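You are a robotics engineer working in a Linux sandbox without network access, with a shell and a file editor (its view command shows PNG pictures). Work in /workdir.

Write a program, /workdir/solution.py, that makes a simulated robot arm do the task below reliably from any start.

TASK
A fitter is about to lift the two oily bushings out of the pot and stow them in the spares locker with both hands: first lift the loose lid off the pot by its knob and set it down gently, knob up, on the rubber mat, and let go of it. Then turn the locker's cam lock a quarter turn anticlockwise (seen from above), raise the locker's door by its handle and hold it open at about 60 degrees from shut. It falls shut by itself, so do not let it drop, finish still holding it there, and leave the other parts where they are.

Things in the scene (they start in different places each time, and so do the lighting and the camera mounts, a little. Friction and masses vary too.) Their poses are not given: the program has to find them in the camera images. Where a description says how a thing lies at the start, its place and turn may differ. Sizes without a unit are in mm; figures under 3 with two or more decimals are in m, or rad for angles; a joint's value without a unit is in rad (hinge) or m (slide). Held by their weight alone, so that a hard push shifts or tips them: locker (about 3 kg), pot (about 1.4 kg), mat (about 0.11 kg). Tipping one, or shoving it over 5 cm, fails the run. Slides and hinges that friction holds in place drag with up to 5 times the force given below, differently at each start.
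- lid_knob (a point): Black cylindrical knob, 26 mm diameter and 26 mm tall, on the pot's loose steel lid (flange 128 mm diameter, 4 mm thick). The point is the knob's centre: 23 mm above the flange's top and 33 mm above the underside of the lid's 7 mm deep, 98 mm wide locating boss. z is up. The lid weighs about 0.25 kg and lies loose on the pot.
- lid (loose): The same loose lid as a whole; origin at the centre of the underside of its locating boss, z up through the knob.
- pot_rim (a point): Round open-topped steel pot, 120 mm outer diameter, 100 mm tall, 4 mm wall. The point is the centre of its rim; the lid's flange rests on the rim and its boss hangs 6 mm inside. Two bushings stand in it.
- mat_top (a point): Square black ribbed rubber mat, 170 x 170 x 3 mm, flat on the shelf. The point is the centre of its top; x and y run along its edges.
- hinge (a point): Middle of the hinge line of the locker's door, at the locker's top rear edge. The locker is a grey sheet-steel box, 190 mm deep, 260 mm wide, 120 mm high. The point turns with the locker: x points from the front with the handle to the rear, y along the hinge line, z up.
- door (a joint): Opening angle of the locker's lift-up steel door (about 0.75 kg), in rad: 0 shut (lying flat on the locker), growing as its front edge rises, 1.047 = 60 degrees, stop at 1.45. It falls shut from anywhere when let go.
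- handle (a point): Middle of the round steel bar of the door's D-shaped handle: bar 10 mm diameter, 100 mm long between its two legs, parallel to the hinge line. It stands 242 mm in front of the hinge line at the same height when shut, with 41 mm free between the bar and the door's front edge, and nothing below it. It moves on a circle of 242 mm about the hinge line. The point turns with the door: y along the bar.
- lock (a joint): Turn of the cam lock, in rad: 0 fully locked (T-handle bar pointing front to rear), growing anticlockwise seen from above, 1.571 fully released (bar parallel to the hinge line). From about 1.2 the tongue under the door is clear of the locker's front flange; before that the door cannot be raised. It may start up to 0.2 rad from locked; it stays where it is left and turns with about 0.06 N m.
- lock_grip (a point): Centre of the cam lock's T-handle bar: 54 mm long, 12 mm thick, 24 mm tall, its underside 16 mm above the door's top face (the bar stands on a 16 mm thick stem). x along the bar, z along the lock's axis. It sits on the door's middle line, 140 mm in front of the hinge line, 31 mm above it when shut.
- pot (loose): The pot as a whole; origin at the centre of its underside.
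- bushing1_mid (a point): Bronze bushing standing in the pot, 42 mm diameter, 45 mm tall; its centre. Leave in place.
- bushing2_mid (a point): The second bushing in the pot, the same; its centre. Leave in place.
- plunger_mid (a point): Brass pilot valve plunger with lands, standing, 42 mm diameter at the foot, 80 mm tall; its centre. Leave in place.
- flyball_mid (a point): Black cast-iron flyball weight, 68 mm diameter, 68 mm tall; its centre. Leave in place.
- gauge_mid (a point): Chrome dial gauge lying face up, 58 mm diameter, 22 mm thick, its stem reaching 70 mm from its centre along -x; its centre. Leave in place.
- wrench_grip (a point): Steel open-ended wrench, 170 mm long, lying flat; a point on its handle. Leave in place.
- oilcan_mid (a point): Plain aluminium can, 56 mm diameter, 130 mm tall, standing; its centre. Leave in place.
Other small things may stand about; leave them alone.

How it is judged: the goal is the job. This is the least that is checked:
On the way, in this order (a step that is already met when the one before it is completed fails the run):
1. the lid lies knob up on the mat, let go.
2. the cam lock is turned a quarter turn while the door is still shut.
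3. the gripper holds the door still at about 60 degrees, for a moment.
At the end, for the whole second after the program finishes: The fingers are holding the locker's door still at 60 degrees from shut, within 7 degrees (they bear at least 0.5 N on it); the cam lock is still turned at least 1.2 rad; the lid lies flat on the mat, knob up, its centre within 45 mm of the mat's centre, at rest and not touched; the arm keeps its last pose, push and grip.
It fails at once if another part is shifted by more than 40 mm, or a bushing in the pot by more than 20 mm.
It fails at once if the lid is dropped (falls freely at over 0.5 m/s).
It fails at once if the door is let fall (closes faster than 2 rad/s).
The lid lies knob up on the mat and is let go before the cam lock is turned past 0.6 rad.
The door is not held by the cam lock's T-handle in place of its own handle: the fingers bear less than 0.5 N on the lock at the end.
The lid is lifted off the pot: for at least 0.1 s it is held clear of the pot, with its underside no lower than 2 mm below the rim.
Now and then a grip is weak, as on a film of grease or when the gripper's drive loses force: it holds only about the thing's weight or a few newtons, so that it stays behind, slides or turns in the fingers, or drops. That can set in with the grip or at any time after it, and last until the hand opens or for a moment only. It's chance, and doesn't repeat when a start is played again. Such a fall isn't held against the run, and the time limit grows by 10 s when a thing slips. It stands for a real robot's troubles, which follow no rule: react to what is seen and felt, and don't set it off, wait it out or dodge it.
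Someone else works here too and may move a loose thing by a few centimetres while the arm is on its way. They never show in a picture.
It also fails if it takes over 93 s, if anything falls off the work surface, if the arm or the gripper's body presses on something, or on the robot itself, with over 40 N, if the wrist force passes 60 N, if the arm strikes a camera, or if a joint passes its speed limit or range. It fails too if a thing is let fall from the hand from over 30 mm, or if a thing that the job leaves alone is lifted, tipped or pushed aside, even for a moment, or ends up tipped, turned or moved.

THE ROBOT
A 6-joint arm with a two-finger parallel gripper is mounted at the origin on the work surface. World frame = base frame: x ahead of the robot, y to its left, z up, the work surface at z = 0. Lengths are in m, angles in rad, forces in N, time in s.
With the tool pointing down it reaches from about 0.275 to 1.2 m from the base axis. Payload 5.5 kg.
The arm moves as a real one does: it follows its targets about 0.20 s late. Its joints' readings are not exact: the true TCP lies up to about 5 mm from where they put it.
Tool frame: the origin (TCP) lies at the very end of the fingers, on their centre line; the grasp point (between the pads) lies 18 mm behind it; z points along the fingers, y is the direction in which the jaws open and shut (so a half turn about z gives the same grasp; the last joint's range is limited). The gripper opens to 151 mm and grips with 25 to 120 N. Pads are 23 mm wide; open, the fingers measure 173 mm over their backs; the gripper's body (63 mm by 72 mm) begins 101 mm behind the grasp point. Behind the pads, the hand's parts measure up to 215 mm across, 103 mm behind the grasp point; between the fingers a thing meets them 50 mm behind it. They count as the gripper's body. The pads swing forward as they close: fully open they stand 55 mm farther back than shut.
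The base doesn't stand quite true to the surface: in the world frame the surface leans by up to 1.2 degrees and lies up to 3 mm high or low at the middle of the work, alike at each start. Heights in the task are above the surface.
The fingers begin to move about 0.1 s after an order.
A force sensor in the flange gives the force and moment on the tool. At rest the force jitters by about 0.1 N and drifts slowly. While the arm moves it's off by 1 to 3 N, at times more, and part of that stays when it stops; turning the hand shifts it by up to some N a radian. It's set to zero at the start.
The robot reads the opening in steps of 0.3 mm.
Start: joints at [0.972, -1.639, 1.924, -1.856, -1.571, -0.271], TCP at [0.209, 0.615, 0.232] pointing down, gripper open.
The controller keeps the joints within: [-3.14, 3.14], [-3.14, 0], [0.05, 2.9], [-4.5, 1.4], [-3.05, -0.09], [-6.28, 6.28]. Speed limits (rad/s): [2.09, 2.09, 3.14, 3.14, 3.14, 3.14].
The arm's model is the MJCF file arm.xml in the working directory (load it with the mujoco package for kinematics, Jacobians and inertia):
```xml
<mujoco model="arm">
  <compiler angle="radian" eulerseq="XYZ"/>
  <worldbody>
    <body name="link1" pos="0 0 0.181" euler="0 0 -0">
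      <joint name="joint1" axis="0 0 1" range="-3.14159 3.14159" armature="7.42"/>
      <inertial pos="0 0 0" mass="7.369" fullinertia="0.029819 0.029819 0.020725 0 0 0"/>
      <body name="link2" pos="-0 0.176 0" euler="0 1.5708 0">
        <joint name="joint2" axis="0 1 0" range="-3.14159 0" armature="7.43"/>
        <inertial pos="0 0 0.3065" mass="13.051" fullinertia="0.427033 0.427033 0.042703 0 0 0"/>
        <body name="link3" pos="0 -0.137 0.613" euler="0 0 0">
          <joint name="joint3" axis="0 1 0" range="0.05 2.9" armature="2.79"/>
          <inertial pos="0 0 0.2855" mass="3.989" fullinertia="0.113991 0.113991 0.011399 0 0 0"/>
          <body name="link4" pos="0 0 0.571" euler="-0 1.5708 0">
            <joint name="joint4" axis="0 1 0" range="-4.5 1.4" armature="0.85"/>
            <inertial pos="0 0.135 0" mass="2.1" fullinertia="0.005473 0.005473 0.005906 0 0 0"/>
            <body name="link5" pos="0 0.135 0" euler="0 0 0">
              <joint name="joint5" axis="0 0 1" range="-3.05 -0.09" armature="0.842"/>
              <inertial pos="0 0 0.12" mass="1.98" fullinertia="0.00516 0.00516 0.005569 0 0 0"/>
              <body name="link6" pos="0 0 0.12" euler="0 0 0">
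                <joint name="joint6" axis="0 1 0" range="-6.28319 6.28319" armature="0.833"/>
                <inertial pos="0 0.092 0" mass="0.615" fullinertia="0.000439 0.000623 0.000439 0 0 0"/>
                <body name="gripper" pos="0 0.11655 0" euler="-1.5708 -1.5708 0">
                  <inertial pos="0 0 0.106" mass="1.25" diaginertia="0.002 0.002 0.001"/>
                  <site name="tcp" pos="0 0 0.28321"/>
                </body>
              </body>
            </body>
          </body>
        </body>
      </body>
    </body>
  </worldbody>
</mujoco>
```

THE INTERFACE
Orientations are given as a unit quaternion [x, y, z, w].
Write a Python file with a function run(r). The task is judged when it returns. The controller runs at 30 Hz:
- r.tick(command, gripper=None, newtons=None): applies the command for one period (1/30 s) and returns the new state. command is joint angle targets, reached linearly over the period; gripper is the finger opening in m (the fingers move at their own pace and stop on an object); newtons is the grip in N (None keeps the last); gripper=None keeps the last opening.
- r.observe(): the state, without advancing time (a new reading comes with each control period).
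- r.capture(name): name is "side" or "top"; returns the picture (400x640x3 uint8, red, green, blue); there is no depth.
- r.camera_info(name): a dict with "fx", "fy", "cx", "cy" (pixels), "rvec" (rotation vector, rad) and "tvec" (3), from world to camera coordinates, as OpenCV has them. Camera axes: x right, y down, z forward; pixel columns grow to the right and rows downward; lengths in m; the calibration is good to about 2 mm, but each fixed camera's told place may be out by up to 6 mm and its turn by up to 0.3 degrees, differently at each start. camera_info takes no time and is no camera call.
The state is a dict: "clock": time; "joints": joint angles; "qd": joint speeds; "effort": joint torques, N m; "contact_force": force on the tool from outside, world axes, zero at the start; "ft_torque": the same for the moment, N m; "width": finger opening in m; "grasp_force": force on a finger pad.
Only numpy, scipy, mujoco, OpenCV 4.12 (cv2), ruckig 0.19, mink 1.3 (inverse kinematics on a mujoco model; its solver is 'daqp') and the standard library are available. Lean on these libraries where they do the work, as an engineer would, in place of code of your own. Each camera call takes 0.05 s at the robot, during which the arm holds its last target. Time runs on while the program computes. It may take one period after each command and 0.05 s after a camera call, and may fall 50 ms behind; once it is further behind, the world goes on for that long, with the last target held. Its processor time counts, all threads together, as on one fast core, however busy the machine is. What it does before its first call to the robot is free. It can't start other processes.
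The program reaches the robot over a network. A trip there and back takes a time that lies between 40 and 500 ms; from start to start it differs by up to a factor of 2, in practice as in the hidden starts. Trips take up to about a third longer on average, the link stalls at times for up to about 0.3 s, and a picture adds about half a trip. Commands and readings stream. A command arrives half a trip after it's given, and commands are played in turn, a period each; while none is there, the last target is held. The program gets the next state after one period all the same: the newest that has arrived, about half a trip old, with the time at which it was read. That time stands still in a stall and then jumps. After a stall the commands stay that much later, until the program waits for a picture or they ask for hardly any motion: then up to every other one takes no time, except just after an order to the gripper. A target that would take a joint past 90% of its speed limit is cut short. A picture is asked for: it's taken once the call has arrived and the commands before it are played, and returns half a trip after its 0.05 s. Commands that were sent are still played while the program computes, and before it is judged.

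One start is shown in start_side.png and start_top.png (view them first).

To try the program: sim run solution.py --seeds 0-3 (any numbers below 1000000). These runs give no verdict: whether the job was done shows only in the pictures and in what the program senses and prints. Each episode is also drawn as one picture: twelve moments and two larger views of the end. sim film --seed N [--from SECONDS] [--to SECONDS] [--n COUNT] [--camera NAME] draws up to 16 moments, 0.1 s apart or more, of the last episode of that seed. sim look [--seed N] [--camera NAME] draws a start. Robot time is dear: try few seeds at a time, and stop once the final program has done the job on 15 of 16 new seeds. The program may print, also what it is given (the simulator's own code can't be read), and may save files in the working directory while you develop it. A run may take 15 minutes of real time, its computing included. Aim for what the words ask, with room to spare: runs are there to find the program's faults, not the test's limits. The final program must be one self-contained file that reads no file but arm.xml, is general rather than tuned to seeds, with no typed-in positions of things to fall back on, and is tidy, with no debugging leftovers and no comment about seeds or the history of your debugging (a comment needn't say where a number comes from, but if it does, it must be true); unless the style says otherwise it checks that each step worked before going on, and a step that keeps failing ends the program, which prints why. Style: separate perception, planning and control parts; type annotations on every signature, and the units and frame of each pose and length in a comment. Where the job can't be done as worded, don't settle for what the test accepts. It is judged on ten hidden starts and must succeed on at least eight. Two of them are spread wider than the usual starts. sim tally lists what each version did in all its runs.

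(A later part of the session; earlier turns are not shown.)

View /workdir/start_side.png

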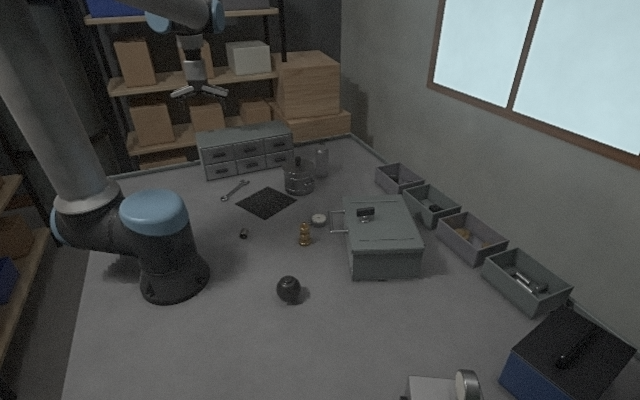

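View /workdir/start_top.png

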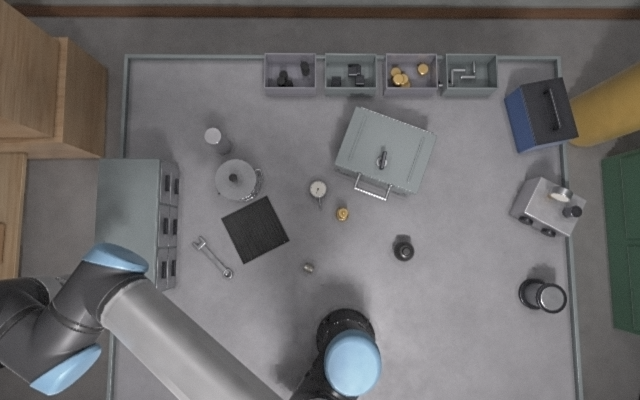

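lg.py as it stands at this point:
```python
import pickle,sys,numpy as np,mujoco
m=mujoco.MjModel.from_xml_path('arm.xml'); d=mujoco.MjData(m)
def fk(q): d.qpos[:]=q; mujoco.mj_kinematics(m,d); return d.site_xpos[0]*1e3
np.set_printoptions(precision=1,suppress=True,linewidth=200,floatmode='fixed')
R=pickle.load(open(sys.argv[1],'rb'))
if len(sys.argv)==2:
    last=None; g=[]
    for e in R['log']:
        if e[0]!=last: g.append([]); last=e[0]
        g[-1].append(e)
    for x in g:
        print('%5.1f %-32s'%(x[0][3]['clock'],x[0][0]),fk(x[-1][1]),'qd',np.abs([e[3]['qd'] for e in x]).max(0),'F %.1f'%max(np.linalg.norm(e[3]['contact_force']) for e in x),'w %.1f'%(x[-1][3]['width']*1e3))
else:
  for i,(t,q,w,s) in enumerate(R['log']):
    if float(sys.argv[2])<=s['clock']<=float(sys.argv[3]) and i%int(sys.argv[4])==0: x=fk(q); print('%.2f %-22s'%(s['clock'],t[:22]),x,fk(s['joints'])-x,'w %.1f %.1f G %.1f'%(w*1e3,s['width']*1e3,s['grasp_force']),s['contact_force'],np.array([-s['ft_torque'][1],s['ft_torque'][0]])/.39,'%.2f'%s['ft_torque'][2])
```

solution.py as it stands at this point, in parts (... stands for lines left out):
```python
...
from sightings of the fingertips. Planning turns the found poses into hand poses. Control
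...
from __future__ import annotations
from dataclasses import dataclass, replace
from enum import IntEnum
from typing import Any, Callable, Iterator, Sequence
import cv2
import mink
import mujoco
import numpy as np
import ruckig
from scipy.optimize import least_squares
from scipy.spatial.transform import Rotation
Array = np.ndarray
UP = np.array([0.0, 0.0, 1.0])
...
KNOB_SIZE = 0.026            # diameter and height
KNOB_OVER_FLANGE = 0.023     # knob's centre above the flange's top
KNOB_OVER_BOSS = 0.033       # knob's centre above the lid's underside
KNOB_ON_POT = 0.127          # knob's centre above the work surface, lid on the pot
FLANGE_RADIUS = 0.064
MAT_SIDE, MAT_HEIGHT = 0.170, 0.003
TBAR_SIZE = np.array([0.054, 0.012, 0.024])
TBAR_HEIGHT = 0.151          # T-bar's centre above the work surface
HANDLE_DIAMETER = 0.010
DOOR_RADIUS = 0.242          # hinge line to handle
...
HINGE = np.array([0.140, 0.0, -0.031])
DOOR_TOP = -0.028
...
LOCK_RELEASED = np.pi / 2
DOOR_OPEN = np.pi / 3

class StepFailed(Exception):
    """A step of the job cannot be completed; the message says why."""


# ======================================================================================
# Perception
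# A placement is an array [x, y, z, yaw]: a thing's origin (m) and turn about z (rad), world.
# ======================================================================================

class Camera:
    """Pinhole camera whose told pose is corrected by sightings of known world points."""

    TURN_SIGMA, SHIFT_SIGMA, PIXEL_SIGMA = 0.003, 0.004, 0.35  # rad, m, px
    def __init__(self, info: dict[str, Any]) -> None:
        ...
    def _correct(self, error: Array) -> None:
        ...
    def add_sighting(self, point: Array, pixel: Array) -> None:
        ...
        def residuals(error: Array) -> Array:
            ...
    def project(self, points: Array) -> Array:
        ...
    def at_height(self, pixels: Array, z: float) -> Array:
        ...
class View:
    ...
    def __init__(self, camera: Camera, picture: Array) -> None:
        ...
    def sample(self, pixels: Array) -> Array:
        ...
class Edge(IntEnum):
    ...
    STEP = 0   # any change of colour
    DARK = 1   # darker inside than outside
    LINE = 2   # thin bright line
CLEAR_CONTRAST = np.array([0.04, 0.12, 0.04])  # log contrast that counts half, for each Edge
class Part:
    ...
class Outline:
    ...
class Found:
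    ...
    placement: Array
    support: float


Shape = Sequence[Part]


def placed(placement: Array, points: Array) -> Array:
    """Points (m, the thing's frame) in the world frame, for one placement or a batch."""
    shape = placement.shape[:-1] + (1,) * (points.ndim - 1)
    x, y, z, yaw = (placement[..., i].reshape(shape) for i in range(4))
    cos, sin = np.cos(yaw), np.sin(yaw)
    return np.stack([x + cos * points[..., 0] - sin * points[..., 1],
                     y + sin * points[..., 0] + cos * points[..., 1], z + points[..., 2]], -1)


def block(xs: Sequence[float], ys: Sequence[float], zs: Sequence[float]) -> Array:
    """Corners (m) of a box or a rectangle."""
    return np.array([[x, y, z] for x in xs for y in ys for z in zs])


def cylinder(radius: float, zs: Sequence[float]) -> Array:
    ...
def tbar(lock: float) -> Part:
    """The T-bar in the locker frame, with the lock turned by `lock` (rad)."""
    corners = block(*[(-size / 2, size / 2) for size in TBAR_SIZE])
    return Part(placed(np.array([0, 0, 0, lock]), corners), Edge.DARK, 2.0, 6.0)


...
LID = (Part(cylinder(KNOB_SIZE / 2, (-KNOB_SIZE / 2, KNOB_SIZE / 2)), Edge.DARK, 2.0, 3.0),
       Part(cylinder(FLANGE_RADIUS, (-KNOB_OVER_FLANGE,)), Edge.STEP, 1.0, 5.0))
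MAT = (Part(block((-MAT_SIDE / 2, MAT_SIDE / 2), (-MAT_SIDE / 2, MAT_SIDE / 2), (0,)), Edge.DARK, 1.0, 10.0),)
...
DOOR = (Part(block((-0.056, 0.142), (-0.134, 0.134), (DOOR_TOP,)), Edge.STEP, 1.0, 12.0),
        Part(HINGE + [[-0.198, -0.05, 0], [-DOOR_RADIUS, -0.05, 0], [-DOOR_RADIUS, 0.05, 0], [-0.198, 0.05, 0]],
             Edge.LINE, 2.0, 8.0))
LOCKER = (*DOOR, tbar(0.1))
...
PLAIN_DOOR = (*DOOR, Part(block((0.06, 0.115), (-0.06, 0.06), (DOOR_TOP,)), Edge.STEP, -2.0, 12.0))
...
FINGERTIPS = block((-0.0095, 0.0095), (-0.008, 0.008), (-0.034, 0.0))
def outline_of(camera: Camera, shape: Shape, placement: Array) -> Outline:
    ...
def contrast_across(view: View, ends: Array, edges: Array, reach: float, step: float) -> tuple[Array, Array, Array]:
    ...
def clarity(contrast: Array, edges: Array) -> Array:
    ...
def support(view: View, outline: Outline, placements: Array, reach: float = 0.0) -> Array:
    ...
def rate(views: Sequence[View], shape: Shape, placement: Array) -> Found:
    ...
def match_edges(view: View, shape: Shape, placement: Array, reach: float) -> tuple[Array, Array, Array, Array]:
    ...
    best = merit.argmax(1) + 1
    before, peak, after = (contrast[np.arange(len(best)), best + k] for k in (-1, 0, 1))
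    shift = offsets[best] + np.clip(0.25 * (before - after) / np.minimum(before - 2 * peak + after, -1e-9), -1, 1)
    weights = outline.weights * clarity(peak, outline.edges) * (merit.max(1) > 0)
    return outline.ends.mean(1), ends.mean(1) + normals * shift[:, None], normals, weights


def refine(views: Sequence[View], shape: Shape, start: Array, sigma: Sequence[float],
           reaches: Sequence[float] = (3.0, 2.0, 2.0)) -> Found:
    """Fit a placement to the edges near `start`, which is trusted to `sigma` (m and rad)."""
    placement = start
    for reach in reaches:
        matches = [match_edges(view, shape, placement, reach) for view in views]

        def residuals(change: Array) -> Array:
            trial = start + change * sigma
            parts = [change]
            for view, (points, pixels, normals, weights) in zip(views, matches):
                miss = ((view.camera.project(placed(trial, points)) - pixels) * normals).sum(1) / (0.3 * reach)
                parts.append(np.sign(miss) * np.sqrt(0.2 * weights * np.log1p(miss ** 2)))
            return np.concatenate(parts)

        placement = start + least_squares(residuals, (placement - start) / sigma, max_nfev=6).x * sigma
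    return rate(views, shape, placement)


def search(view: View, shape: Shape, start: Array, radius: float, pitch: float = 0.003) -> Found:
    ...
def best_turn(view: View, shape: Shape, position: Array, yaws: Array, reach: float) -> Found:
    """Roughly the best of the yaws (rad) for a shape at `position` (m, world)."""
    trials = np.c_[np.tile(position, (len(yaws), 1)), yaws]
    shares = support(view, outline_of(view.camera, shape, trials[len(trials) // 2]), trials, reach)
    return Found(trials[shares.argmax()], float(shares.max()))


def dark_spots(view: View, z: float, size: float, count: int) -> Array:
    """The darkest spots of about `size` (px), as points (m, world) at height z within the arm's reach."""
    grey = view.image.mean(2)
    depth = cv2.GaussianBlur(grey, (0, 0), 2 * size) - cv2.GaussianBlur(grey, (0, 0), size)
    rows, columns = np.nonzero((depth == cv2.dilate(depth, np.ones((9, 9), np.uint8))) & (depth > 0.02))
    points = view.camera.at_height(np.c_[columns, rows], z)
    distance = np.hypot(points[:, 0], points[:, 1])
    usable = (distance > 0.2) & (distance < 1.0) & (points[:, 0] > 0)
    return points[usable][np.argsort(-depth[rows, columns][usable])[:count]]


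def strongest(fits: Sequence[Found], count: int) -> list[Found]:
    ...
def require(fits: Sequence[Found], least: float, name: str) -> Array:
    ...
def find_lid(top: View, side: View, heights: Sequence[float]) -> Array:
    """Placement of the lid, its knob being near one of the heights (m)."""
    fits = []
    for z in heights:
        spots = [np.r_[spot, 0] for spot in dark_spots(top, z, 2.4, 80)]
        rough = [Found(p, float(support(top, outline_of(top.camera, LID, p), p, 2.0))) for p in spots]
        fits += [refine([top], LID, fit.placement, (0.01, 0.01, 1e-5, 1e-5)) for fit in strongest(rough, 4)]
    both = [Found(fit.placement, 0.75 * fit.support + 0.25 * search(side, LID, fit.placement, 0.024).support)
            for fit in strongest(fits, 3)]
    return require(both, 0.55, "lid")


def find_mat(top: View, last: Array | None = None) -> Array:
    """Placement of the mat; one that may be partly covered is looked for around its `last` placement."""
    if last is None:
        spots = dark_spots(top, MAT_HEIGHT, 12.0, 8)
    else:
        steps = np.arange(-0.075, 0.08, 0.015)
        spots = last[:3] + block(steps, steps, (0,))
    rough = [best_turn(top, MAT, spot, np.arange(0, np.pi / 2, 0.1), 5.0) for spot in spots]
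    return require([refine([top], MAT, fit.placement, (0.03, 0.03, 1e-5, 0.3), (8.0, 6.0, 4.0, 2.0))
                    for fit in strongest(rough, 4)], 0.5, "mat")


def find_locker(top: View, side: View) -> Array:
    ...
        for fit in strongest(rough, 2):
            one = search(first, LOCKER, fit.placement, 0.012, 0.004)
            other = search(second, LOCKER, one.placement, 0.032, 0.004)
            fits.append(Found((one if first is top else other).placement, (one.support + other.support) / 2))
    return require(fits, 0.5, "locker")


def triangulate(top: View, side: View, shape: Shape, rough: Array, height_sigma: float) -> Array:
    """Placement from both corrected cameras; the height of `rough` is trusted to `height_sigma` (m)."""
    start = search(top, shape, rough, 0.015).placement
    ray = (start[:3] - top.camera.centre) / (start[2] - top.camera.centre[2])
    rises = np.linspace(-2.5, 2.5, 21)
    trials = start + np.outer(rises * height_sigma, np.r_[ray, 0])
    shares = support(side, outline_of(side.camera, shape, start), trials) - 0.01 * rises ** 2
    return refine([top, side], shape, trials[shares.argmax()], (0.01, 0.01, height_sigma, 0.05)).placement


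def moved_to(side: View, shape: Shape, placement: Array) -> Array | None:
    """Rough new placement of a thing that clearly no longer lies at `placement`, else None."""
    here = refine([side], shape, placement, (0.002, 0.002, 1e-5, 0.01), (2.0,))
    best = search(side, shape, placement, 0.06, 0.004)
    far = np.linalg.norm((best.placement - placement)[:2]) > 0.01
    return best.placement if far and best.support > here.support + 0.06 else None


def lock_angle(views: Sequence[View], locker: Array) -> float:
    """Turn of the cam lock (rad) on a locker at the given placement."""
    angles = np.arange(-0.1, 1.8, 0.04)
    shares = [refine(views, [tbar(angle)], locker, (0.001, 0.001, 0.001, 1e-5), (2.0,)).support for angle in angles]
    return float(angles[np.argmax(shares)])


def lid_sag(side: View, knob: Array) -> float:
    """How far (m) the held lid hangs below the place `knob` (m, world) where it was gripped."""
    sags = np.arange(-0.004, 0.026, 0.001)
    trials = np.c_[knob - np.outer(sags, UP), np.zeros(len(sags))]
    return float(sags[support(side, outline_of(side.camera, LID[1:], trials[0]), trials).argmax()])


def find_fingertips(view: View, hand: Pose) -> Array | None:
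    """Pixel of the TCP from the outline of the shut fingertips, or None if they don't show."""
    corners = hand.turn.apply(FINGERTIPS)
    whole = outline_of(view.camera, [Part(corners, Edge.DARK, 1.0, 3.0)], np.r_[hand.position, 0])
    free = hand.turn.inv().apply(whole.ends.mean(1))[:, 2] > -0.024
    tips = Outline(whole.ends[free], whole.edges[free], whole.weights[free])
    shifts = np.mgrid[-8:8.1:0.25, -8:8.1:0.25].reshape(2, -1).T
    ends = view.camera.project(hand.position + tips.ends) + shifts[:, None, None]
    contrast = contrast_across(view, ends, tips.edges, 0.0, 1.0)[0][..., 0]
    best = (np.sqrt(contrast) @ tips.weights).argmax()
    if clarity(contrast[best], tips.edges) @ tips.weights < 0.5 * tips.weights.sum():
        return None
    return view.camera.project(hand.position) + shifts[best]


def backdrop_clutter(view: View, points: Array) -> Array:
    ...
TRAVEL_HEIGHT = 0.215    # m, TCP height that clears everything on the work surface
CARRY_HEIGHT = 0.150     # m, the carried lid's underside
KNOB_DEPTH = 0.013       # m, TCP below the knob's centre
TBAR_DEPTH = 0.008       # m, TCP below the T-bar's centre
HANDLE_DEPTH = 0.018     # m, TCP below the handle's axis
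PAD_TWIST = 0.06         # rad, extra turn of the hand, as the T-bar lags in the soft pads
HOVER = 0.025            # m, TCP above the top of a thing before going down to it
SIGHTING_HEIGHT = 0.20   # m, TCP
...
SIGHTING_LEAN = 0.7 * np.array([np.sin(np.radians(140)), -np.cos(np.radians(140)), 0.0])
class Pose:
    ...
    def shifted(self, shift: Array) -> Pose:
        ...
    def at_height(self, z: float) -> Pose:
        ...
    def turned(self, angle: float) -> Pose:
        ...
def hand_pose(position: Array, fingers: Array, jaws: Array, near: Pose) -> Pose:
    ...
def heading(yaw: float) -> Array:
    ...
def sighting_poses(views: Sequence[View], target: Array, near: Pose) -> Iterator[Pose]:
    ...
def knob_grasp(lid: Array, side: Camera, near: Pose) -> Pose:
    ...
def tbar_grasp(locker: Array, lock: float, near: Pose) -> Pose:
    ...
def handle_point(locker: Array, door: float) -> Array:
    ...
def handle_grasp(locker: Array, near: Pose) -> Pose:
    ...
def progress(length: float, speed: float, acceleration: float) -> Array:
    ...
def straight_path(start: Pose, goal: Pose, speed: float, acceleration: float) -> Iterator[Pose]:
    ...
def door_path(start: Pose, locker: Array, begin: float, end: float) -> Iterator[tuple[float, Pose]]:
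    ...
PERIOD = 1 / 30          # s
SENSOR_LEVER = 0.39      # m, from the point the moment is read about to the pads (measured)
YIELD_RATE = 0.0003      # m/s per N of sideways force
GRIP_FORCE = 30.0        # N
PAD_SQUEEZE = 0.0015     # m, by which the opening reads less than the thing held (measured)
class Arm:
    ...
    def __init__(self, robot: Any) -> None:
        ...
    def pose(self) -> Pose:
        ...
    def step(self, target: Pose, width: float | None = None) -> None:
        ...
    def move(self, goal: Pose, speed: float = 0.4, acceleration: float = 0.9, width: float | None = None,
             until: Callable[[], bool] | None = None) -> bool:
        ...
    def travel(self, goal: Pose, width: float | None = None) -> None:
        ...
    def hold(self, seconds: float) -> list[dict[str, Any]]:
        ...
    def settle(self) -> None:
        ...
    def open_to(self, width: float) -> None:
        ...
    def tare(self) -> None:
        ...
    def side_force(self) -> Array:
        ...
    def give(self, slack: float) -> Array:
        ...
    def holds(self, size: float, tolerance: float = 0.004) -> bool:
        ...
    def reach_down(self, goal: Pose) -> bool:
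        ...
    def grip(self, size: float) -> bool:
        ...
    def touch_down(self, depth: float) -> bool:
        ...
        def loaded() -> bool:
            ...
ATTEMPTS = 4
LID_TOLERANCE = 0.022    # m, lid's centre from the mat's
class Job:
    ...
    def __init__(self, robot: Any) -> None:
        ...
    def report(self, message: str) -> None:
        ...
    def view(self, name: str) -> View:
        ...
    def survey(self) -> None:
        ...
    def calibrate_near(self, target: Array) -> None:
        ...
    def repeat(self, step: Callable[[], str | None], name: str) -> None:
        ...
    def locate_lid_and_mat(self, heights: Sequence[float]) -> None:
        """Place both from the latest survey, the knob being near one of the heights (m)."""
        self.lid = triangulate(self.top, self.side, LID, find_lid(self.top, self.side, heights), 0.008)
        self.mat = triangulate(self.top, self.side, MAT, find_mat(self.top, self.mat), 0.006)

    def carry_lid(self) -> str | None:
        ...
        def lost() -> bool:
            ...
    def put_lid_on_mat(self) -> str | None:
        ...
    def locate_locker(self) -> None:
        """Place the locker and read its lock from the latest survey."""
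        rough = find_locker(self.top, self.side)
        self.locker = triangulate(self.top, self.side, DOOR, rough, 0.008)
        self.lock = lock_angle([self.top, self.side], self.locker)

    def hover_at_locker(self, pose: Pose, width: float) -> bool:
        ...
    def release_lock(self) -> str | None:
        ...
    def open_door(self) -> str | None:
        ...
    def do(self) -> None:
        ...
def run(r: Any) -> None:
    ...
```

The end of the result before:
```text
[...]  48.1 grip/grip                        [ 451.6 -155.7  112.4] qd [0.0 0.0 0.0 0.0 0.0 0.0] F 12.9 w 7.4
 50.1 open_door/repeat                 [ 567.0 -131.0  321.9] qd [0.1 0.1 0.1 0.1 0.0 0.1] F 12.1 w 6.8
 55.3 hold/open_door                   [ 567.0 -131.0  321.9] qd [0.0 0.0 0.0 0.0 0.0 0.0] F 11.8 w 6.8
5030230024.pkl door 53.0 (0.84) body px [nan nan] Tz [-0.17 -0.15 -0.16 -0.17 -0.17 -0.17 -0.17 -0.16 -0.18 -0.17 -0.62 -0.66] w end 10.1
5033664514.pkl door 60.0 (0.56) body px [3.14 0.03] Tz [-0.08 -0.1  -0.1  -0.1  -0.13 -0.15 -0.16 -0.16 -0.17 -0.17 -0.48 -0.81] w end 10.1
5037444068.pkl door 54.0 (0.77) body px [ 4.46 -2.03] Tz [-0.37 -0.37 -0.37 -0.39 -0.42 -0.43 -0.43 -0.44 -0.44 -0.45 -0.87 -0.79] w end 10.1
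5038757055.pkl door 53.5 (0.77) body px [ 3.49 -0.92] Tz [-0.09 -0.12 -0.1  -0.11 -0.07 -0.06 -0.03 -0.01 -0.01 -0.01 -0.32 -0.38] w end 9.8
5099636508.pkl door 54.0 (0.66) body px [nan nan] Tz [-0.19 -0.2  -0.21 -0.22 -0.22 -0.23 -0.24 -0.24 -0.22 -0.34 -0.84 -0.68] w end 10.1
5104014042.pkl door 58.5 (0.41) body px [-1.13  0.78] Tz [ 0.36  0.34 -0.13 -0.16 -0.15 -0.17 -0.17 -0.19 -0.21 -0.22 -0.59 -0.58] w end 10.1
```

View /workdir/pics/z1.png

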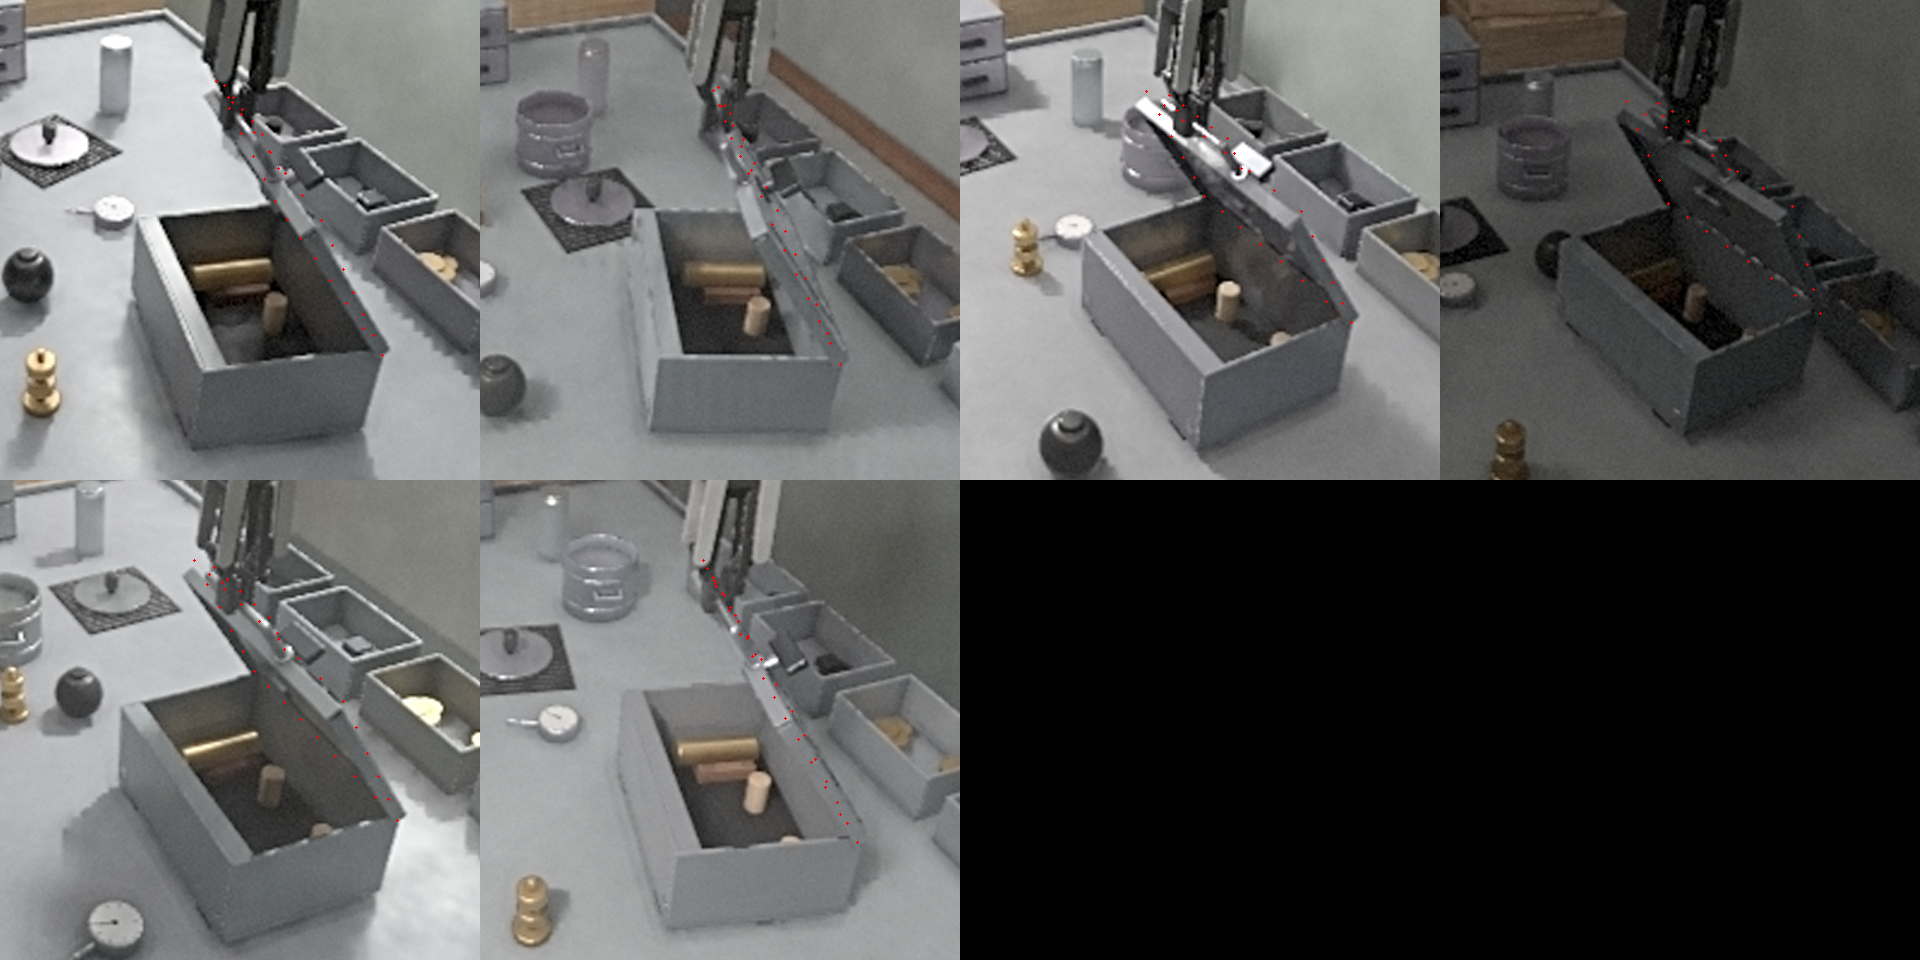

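```bash
cd /workdir; cat > bl.py <<'E'
from solution import *
import pickle,sys
T=[]
for f in sys.argv[1:]:
    R=pickle.load(open(f,'rb')); c=Camera(R['info'][1]); L=R['locker']; side=[p[1] for p in R['pics'] if p[0]=='side']
    u=c.project(placed(L,np.array([.03,0,-.02]))); z=3.4; B=np.array([[z,0,310-z*u[0]],[0,z,310-z*u[1]]])
    def W(i): i=cv2.warpAffine(i,B,(620,620),flags=cv2.INTER_CUBIC).mean(2); return (i*130/np.median(i)).clip(0,255)
    T.append(np.hstack([np.dstack([W(side[0]),W(side[k]),W(side[k])]) for k in(-2,-1)]+[np.dstack([W(side[-1])]*3)]).astype(np.uint8))
cv2.imwrite('pics/z1.png',np.vstack(T)[...,::-1])
E
python bl.py data/r_5037444068.pkl data/r_5099636508.pkl;  python lg.py data/r_5037444068.pkl 49 57 8;python lg.py data/r_5038757055.pkl 21 22.2 2
```

View /workdir/pics/z1.png

```text
49.08 grip/grip              [ 382.3 -195.3  108.0] [-0.0 -0.1  0.1] w 0.0 9.0 G 11.7 [-0.6 -2.7  5.4] [-2.9  1.1] -0.09
49.35 grip/grip              [ 382.0 -195.1  108.0] [ 0.4 -0.4  0.3] w 0.0 7.6 G 29.6 [-1.5 -1.8  8.8] [-4.1  2.5] 0.02
49.62 grip/grip              [ 381.7 -194.9  108.0] [ 0.5 -0.5  0.3] w 0.0 7.6 G 29.6 [ 1.5 -4.3  4.5] [-0.6 -0.2] 0.01
49.89 open_door/repeat       [ 381.7 -194.9  109.5] [ 0.4 -0.4 -1.1] w 0.0 7.6 G 29.7 [ 4.9 -6.3  1.3] [ 2.7 -2.2] 0.00
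50.16 open_door/repeat       [ 381.9 -194.9  116.2] [-0.0  0.1 -7.7] w 0.0 7.4 G 29.8 [ 5.5 -5.2 -4.1] [ 3.4 -1.4] -0.04
50.42 open_door/repeat       [ 382.6 -194.9  128.6] [ -0.9   0.2 -16.1] w 0.0 7.4 G 29.8 [ 4.7 -6.5 -4.0] [ 2.1 -1.5] -0.04
50.69 open_door/repeat       [ 384.5 -194.7  144.4] [ -2.6   0.1 -22.0] w 0.0 7.4 G 29.8 [ 0.4 -5.6 -5.6] [-1.4 -1.6] -0.03
50.96 open_door/repeat       [ 387.3 -194.5  160.1] [ -4.4   0.2 -23.4] w 0.0 7.4 G 29.9 [-1.5 -4.9 -4.7] [-4.6 -0.5] -0.03
51.22 open_door/repeat       [ 391.1 -194.3  175.6] [ -5.9   0.1 -23.7] w 0.0 7.4 G 29.9 [-1.8 -4.6 -4.5] [-4.4  0.2] -0.01
51.49 open_door/repeat       [ 395.9 -193.9  190.8] [ -7.2  -0.0 -22.8] w 0.0 7.4 G 29.9 [-1.8 -2.9 -5.0] [-4.9  0.7] -0.05
51.77 open_door/repeat       [ 401.7 -193.4  205.7] [ -8.5  -0.2 -21.8] w 0.0 7.4 G 29.9 [-1.5 -3.0 -4.3] [-4.5  0.4] -0.02
52.02 open_door/repeat       [ 408.4 -192.9  220.1] [-10.0  -0.3 -21.7] w 0.0 7.4 G 30.0 [-1.4 -3.3 -3.7] [-4.4  0.3] -0.03
52.30 open_door/repeat       [ 416.1 -192.3  234.0] [-11.1  -0.4 -20.5] w 0.0 7.4 G 29.9 [-2.1 -3.4 -4.3] [-5.1  0.4] -0.03
52.55 open_door/repeat       [ 424.6 -191.7  247.4] [-12.9  -0.6 -20.6] w 0.0 7.4 G 30.0 [-2.7 -4.7 -2.8] [-5.2  0.5] -0.02
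52.83 open_door/repeat       [ 434.1 -191.0  260.1] [-13.9  -0.7 -19.3] w 0.0 7.4 G 29.9 [-2.7 -3.9 -2.6] [-4.8  0.4] -0.03
53.08 open_door/repeat       [ 444.3 -190.2  272.2] [-15.4  -0.8 -18.7] w 0.0 7.4 G 29.9 [-2.2 -4.2 -1.7] [-4.9  0.3] -0.05
53.36 open_door/repeat       [ 455.3 -189.4  283.6] [-16.2  -0.9 -17.3] w 0.0 7.4 G 29.9 [-2.7 -4.6 -1.4] [-5.3  0.3] -0.06
53.63 open_door/repeat       [ 467.0 -188.5  294.2] [-16.8  -1.0 -15.7] w 0.0 7.4 G 29.9 [-2.5 -4.2 -0.8] [-5.4  0.2] -0.07
53.89 open_door/repeat       [ 479.4 -187.6  304.0] [-18.2  -1.1 -14.9] w 0.0 7.4 G 29.9 [-2.9 -4.5 -0.8] [-5.6  0.1] -0.08
54.00 open_door/repeat       [ 490.6 -186.8  311.9] [-24.5  -1.6 -18.4] w 0.0 7.4 G 29.9 [-2.8 -4.6 -0.2] [-5.7 -0.0] -0.08
54.42 open_door/repeat       [ 497.4 -186.3  316.2] [-17.5  -1.2 -11.7] w 0.0 7.4 G 29.8 [-2.6 -5.1  1.4] [-5.9 -0.8] -0.09
54.69 open_door/repeat       [ 499.5 -186.1  317.6] [-12.4  -0.8  -8.1] w 0.0 7.4 G 29.8 [-3.8 -4.6  1.3] [-5.9 -0.3] -0.11
54.84 hold/open_door         [ 499.4 -186.1  317.6] [-7.5 -0.5 -4.7] w 0.0 7.1 G 29.8 [-3.8 -4.2  2.4] [-6.3 -0.3] -0.14
55.23 hold/open_door         [ 499.4 -186.1  317.6] [-0.9 -0.1 -0.5] w 0.0 7.1 G 29.7 [-2.6 -5.2  2.2] [-5.8 -0.9] -0.15
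55.49 hold/open_door         [ 499.4 -186.1  317.6] [-0.4 -0.0 -0.1] w 0.0 7.1 G 29.7 [-2.4 -5.5  1.6] [-5.6 -1.2] -0.16
55.76 hold/open_door         [ 499.4 -186.1  317.6] [-0.4 -0.1 -0.1] w 0.0 7.1 G 29.7 [-2.5 -5.7  1.6] [-5.6 -1.3] -0.13
56.02 hold/open_door         [ 499.4 -186.1  317.6] [-0.4 -0.1 -0.1] w 0.0 7.1 G 29.7 [-2.7 -5.6  1.4] [-5.6 -1.3] -0.15
56.29 hold/open_door         [ 499.4 -186.1  317.6] [-0.4 -0.1 -0.1] w 0.0 7.1 G 29.7 [-3.1 -5.7  1.6] [-5.6 -1.2] -0.16
21.03 move/touch_down        [387.2 212.1  25.4] [-0.2 -0.0  1.2] w 0.0 24.3 G 30.0 [-0.0 -0.4 -2.0] [ 0.1 -0.1] 0.01
21.12 move/touch_down        [387.2 212.1  25.2] [-0.2 -0.0  1.2] w 0.0 24.3 G 30.0 [ 0.2 -0.4 -1.4] [ 0.1 -0.1] -0.01
21.18 move/touch_down        [387.2 212.1  25.0] [-0.2 -0.0  1.2] w 0.0 24.3 G 30.0 [-0.2 -0.1 -1.8] [ 0.1 -0.1] 0.01
21.25 move/touch_down        [387.2 212.1  24.9] [-0.2 -0.0  1.2] w 0.0 24.3 G 30.0 [ 0.1  0.1 -1.8] [ 0.1 -0.1] -0.02
21.32 move/touch_down        [387.2 212.1  24.7] [-0.2 -0.0  1.2] w 0.0 24.3 G 30.0 [ 0.4 -0.1 -1.6] [ 0.1 -0.1] -0.00
21.38 move/touch_down        [387.2 212.1  24.5] [-0.2 -0.0  1.2] w 0.0 24.3 G 30.2 [-0.1  0.1 -0.0] [-0.4  0.0] -0.00
21.45 touch_down/td          [387.2 212.1  25.7] [-0.2  0.0 -0.0] w 0.0 24.3 G 30.8 [-3.2  0.3  3.7] [-2.7  0.2] 0.00
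21.51 hold/touch_down        [387.2 212.1  25.7] [-0.2  0.0 -0.1] w 0.0 24.3 G 31.2 [-3.8  0.5  5.9] [-3.7  0.2] -0.02
21.58 hold/touch_down        [387.2 212.1  25.7] [-0.1  0.1 -0.3] w 0.0 24.3 G 31.8 [-6.1  0.0  9.1] [-5.4  0.1] -0.02
21.64 hold/touch_down        [387.2 212.1  25.7] [-0.1  0.1 -0.4] w 0.0 24.3 G 32.4 [-8.1  0.1 12.9] [-7.3 -0.1] -0.03
21.72 hold/touch_down        [387.2 212.1  25.7] [-0.1  0.1 -0.4] w 0.0 24.3 G 33.4 [-11.5  -0.6  19.3] [-10.9  -0.8] -0.01
21.77 hold/touch_down        [387.2 212.1  25.7] [-0.0  0.1 -0.5] w 0.0 24.3 G 34.1 [-14.9  -1.2  24.8] [-13.8  -1.3] 0.01
21.83 hold/touch_down        [387.2 212.1  25.7] [-0.0  0.1 -0.5] w 0.0 24.3 G 34.6 [-16.3  -1.6  27.8] [-15.8  -1.6] 0.03
21.92 open_to/put_lid_on_mat [387.2 212.1  25.7] [-0.1  0.1 -0.3] w 50.0 24.3 G 32.3 [-8.0  0.0 12.3] [-7.4 -0.4] -0.01
21.98 open_to/put_lid_on_mat [387.2 212.1  25.7] [-0.1  0.1 -0.2] w 50.0 24.3 G 31.4 [-4.1 -0.0  6.4] [-3.9 -0.0] -0.02
22.05 open_to/put_lid_on_mat [387.2 212.1  25.7] [-0.1  0.0 -0.1] w 50.0 24.3 G 30.9 [-2.4  0.2  3.6] [-2.3  0.1] -0.00
22.12 open_to/put_lid_on_mat [387.2 212.1  25.7] [-0.0  0.0 -0.1] w 50.0 24.3 G 30.7 [-1.9  0.1  2.2] [-1.5  0.1] -0.02
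22.18 open_to/put_lid_on_mat [387.2 212.1  25.7] [-0.1  0.0 -0.1] w 50.0 29.2 G 0.0 [0.2 0.1 0.6] [-0.0 -0.0] -0.00
```

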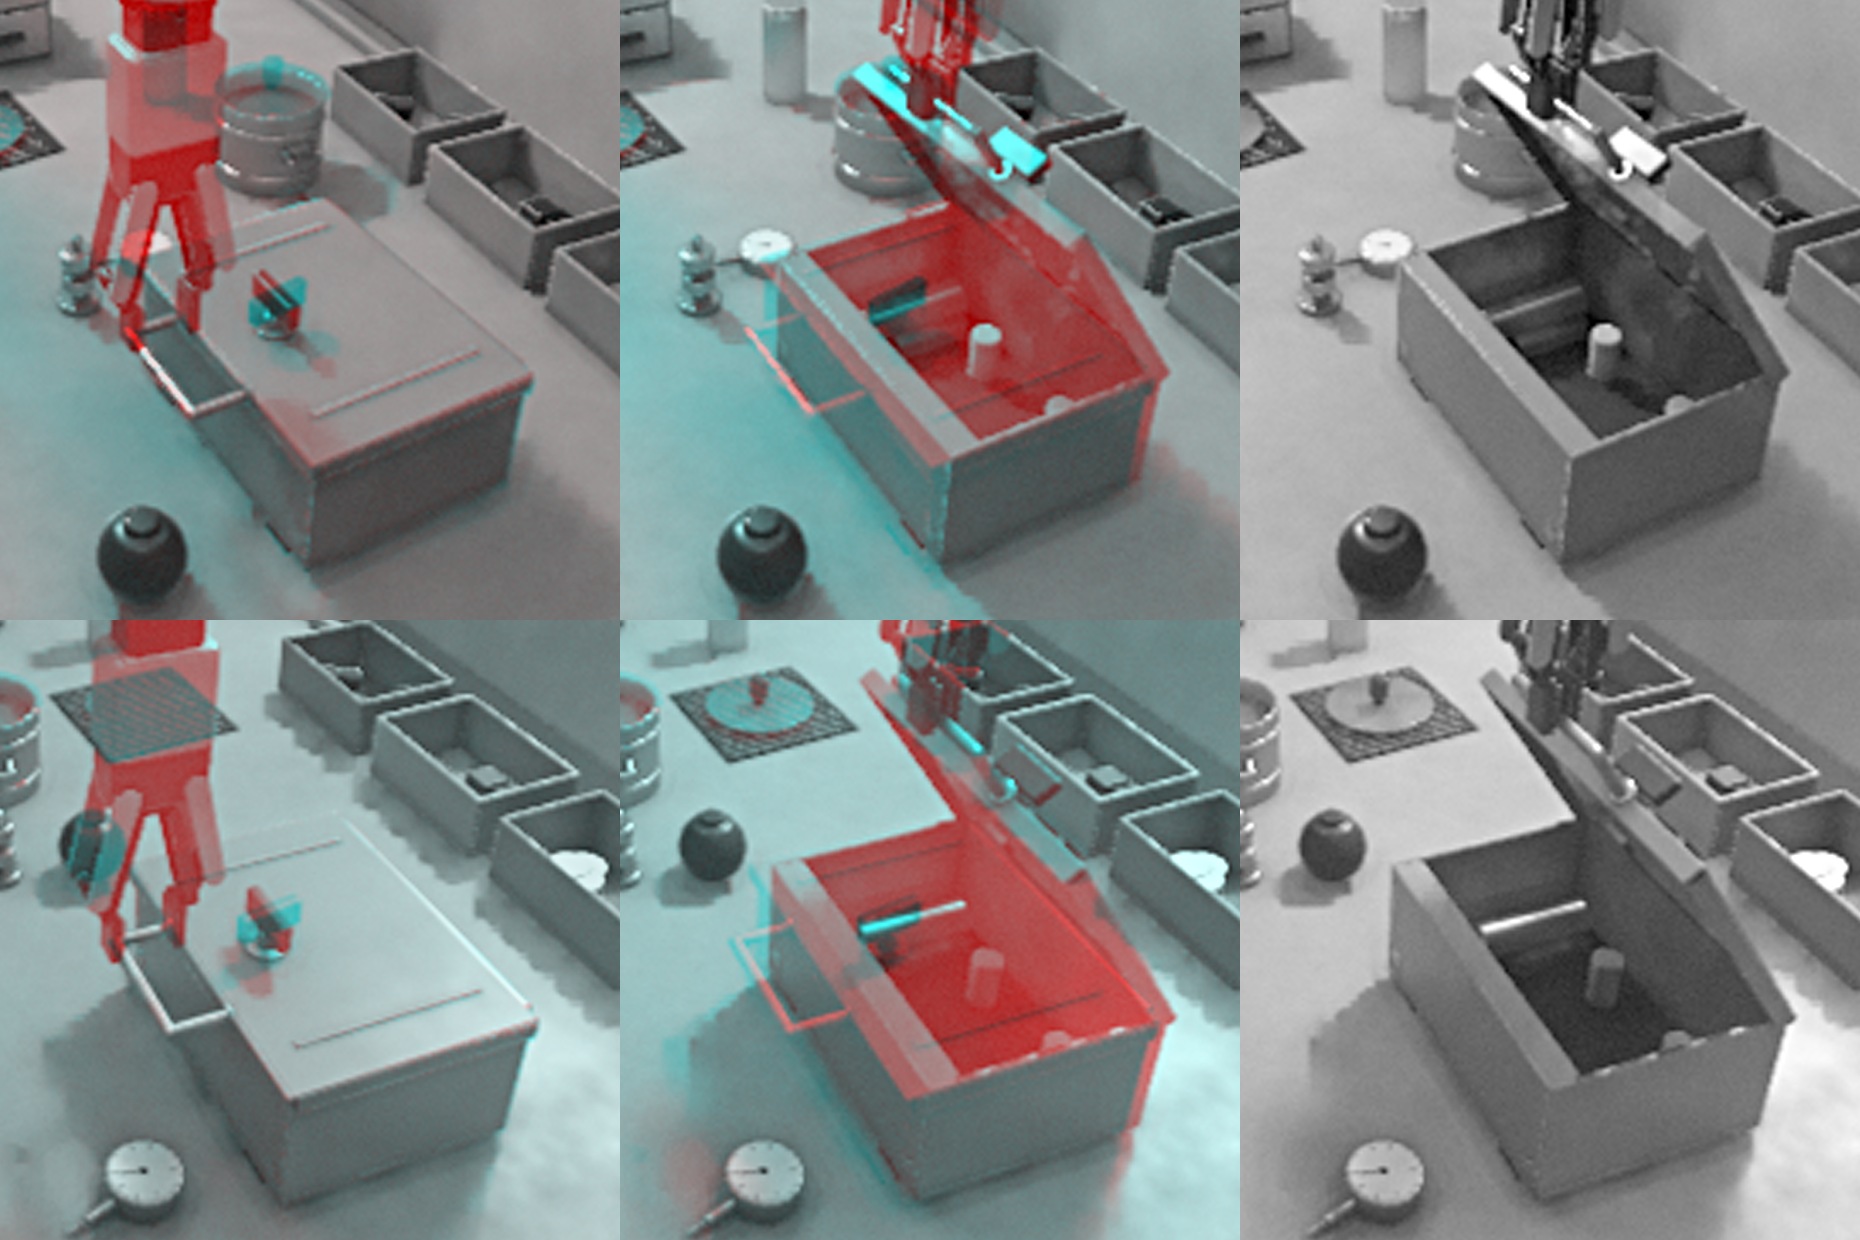

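```bash
cd /workdir; python - <<'E'
s=open('solution.py').read()
def rep(a,b):
    global s
    assert a in s,a
    s=s.replace(a,b)
def sec(a,b,new):
    global s
    i=s.index(a); j=s.index(b,i); s=s[:i]+new+s[j:]
rep("# A placement is an array [x, y, z, yaw]: a thing's origin (m) and turn about z (rad), world.",
"# A placement is an array [x, y, z, yaw, slope along x, slope along y], in the world frame:\n# a thing's origin (m), its turn about z (rad) and the lean of the surface it stands on (rad).")
sec("def placed(","def block(",'''def upright(position: Array, yaw: float = 0.0) -> Array:
    """Placement without lean at `position` (m, world), turned by `yaw` (rad)."""
    return np.r_[position, yaw, 0.0, 0.0]


def placed(placement: Array, points: Array) -> Array:
    """Points (m, the thing's frame) in the world frame, for one placement or a batch."""
    shape = placement.shape[:-1] + (1,) * (points.ndim - 1)
    x, y, z, yaw, slope_x, slope_y = (placement[..., i].reshape(shape) for i in range(6))
    dx = np.cos(yaw) * points[..., 0] - np.sin(yaw) * points[..., 1]
    dy = np.sin(yaw) * points[..., 0] + np.cos(yaw) * points[..., 1]
    dz = points[..., 2]
    return np.stack([x + dx - slope_x * dz, y + dy - slope_y * dz, z + dz + slope_x * dx + slope_y * dy], -1)


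def offset_by(placement: Array, shifts: Array) -> Array:
    """A batch of placements: `placement` moved by each of the shifts (m, world)."""
    return placement + np.c_[shifts, np.zeros_like(shifts)]


''')
rep("placed(np.array([0, 0, 0, lock]), corners)","placed(upright(np.zeros(3), lock), corners)")
sec("def refine(","def dark_spots(",'''def refine(views: Sequence[View], shape: Shape, start: Array, xy: float, z: float = 0.0, yaw: float = 0.0,
           slope: float = 0.0, reaches: Sequence[float] = (3.0, 2.0, 2.0)) -> Found:
    """Fit a placement to the edges within `reaches` (px, one round each) of `start`.

    xy, z (m), yaw and slope (rad) say how far `start` may be out; 0 keeps that part fixed.
    """
    sigma = np.array([xy, xy, z, yaw, slope, slope])
    basis = np.diag(sigma)[sigma > 0]
    change = np.zeros(len(basis))
    for reach in reaches:
        matches = [match_edges(view, shape, start + change @ basis, reach) for view in views]

        def residuals(trial: Array) -> Array:
            parts = [trial]
            for view, (points, pixels, normals, weights) in zip(views, matches):
                seen = view.camera.project(placed(start + trial @ basis, points))
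                miss = ((seen - pixels) * normals).sum(1) / (0.3 * reach)
                parts.append(np.sign(miss) * np.sqrt(0.2 * weights * np.log1p(miss ** 2)))
            return np.concatenate(parts)

        change = least_squares(residuals, change, max_nfev=6).x
    return rate(views, shape, start + change @ basis)


def search(view: View, shape: Shape, start: Array, radius: float, pitch: float = 0.003) -> Found:
    """Best fit in one view on a grid (`radius`, `pitch`: m) around `start`, at the same height."""
    steps = np.arange(-radius, radius + pitch / 2, pitch)
    trials = offset_by(start, block(steps, steps, (0,)))
    best = trials[support(view, outline_of(view.camera, shape, start), trials).argmax()]
    return refine([view], shape, best, xy=0.005, yaw=0.05)


def best_turn(view: View, shape: Shape, position: Array, yaws: Array, reach: float) -> Found:
    """Roughly the best of the yaws (rad) for a shape at `position` (m, world)."""
    trials = upright(position) + np.outer(yaws, np.eye(6)[3])
    shares = support(view, outline_of(view.camera, shape, trials[len(trials) // 2]), trials, reach)
    return Found(trials[shares.argmax()], float(shares.max()))


''')
rep("[np.r_[spot, 0] for spot","[upright(spot) for spot")
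rep("fit.placement, (0.01, 0.01, 1e-5, 1e-5))","fit.placement, xy=0.01)")
rep("fit.placement, (0.03, 0.03, 1e-5, 0.3), (8.0","fit.placement, xy=0.03, yaw=0.3, reaches=(8.0")
sec("def triangulate(","def moved_to",'''def triangulate(top: View, side: View, shape: Shape, rough: Array, slope: float = 0.0) -> Array:
    """Placement from both corrected cameras, starting at `rough`; it may lean by about `slope` (rad)."""
    start = search(top, shape, rough, 0.015).placement
    ray = (start[:3] - top.camera.centre) / (start[2] - top.camera.centre[2])
    rises = np.arange(-0.02, 0.0201, 0.002)   # m
    trials = offset_by(start, np.outer(rises, ray))
    shares = support(side, outline_of(side.camera, shape, start), trials) - 0.01 * (rises / 0.008) ** 2
    return refine([top, side], shape, trials[shares.argmax()], xy=0.01, z=0.008, yaw=0.05, slope=slope).placement


''')
rep("placement, (0.002, 0.002, 1e-5, 0.01), (2.0,))","placement, xy=0.002, yaw=0.01, reaches=(2.0,))")
rep("locker, (0.001, 0.001, 0.001, 1e-5), (2.0,)).support","locker, xy=0.001, z=0.001, reaches=(2.0,)).support")
rep("np.c_[knob - np.outer(sags, UP), np.zeros(len(sags))]","offset_by(upright(knob), -np.outer(sags, UP))")
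rep("np.r_[hand.position, 0]","upright(hand.position)")
rep("heights), 0.008)","heights))");rep("self.mat), 0.006)","self.mat))");rep("DOOR, rough, 0.008)","DOOR, rough, slope=0.015)")
open('solution.py','w').write(s)
E
cat > t3.py <<'E'
from solution import *
import solution as S,pickle,sys
np.set_printoptions(precision=4,suppress=True,linewidth=200)
def load(f):
    R=pickle.load(open(f,'rb')); cams=dict(zip(('top','side'),map(Camera,R['info'])))
    for c,(P,X) in zip(cams.values(),R['cams']):
        for p,x in zip(P,X): c.add_sighting(p,x)
    return R,cams
if __name__=='__main__':
  RIBS=tuple(Part(np.array([[-.03,y,DOOR_TOP+.001],[.12,y,DOOR_TOP+.001]]),Edge.LINE,1.,12.) for y in(-.095,.095))
  for name,M in(('door',DOOR),('locker',LOCKER)):
    O=[]
    for f in sys.argv[1:]:
        R,cams=load(f); V=[View(cams[n],im) for n,im,_ in R['pics'][:2]]
        O.append(triangulate(*V,M,find_locker(*V),.015)); print(name,O[-1])
    print(np.mean(O,0)[4:],np.std(O,0)[4:])
E
python t3.py data/r_5*
```

```text
door [ 0.4982 -0.2025  0.1596 -0.1817  0.0073  0.0054]
door [ 0.533  -0.1893  0.1601 -0.3165  0.0001  0.0089]
door [ 0.4836 -0.1888  0.1563  0.0674  0.0288  0.    ]
door [ 0.5516 -0.1355  0.1612  0.2026  0.014  -0.0052]
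door [ 0.486  -0.2612  0.1595 -0.0226  0.0134  0.0143]
door [ 0.5221 -0.2296  0.1595 -0.2259 -0.0002  0.0086]
[0.0106 0.0053] [0.0099 0.0063]
locker [ 0.4978 -0.2029  0.1601 -0.1852  0.009   0.0055]
locker [ 0.5331 -0.1891  0.1599 -0.3167  0.0009  0.0082]
locker [ 0.4837 -0.189   0.1564  0.0678  0.0286  0.0008]
locker [ 0.5519 -0.1355  0.1608  0.2036  0.0142 -0.0057]
locker [ 0.4867 -0.2607  0.1572 -0.0238 -0.019  -0.0031]
locker [ 0.5222 -0.2294  0.1592 -0.2261 -0.0002  0.0072]
[0.0056 0.0021] [0.0146 0.0052]
```

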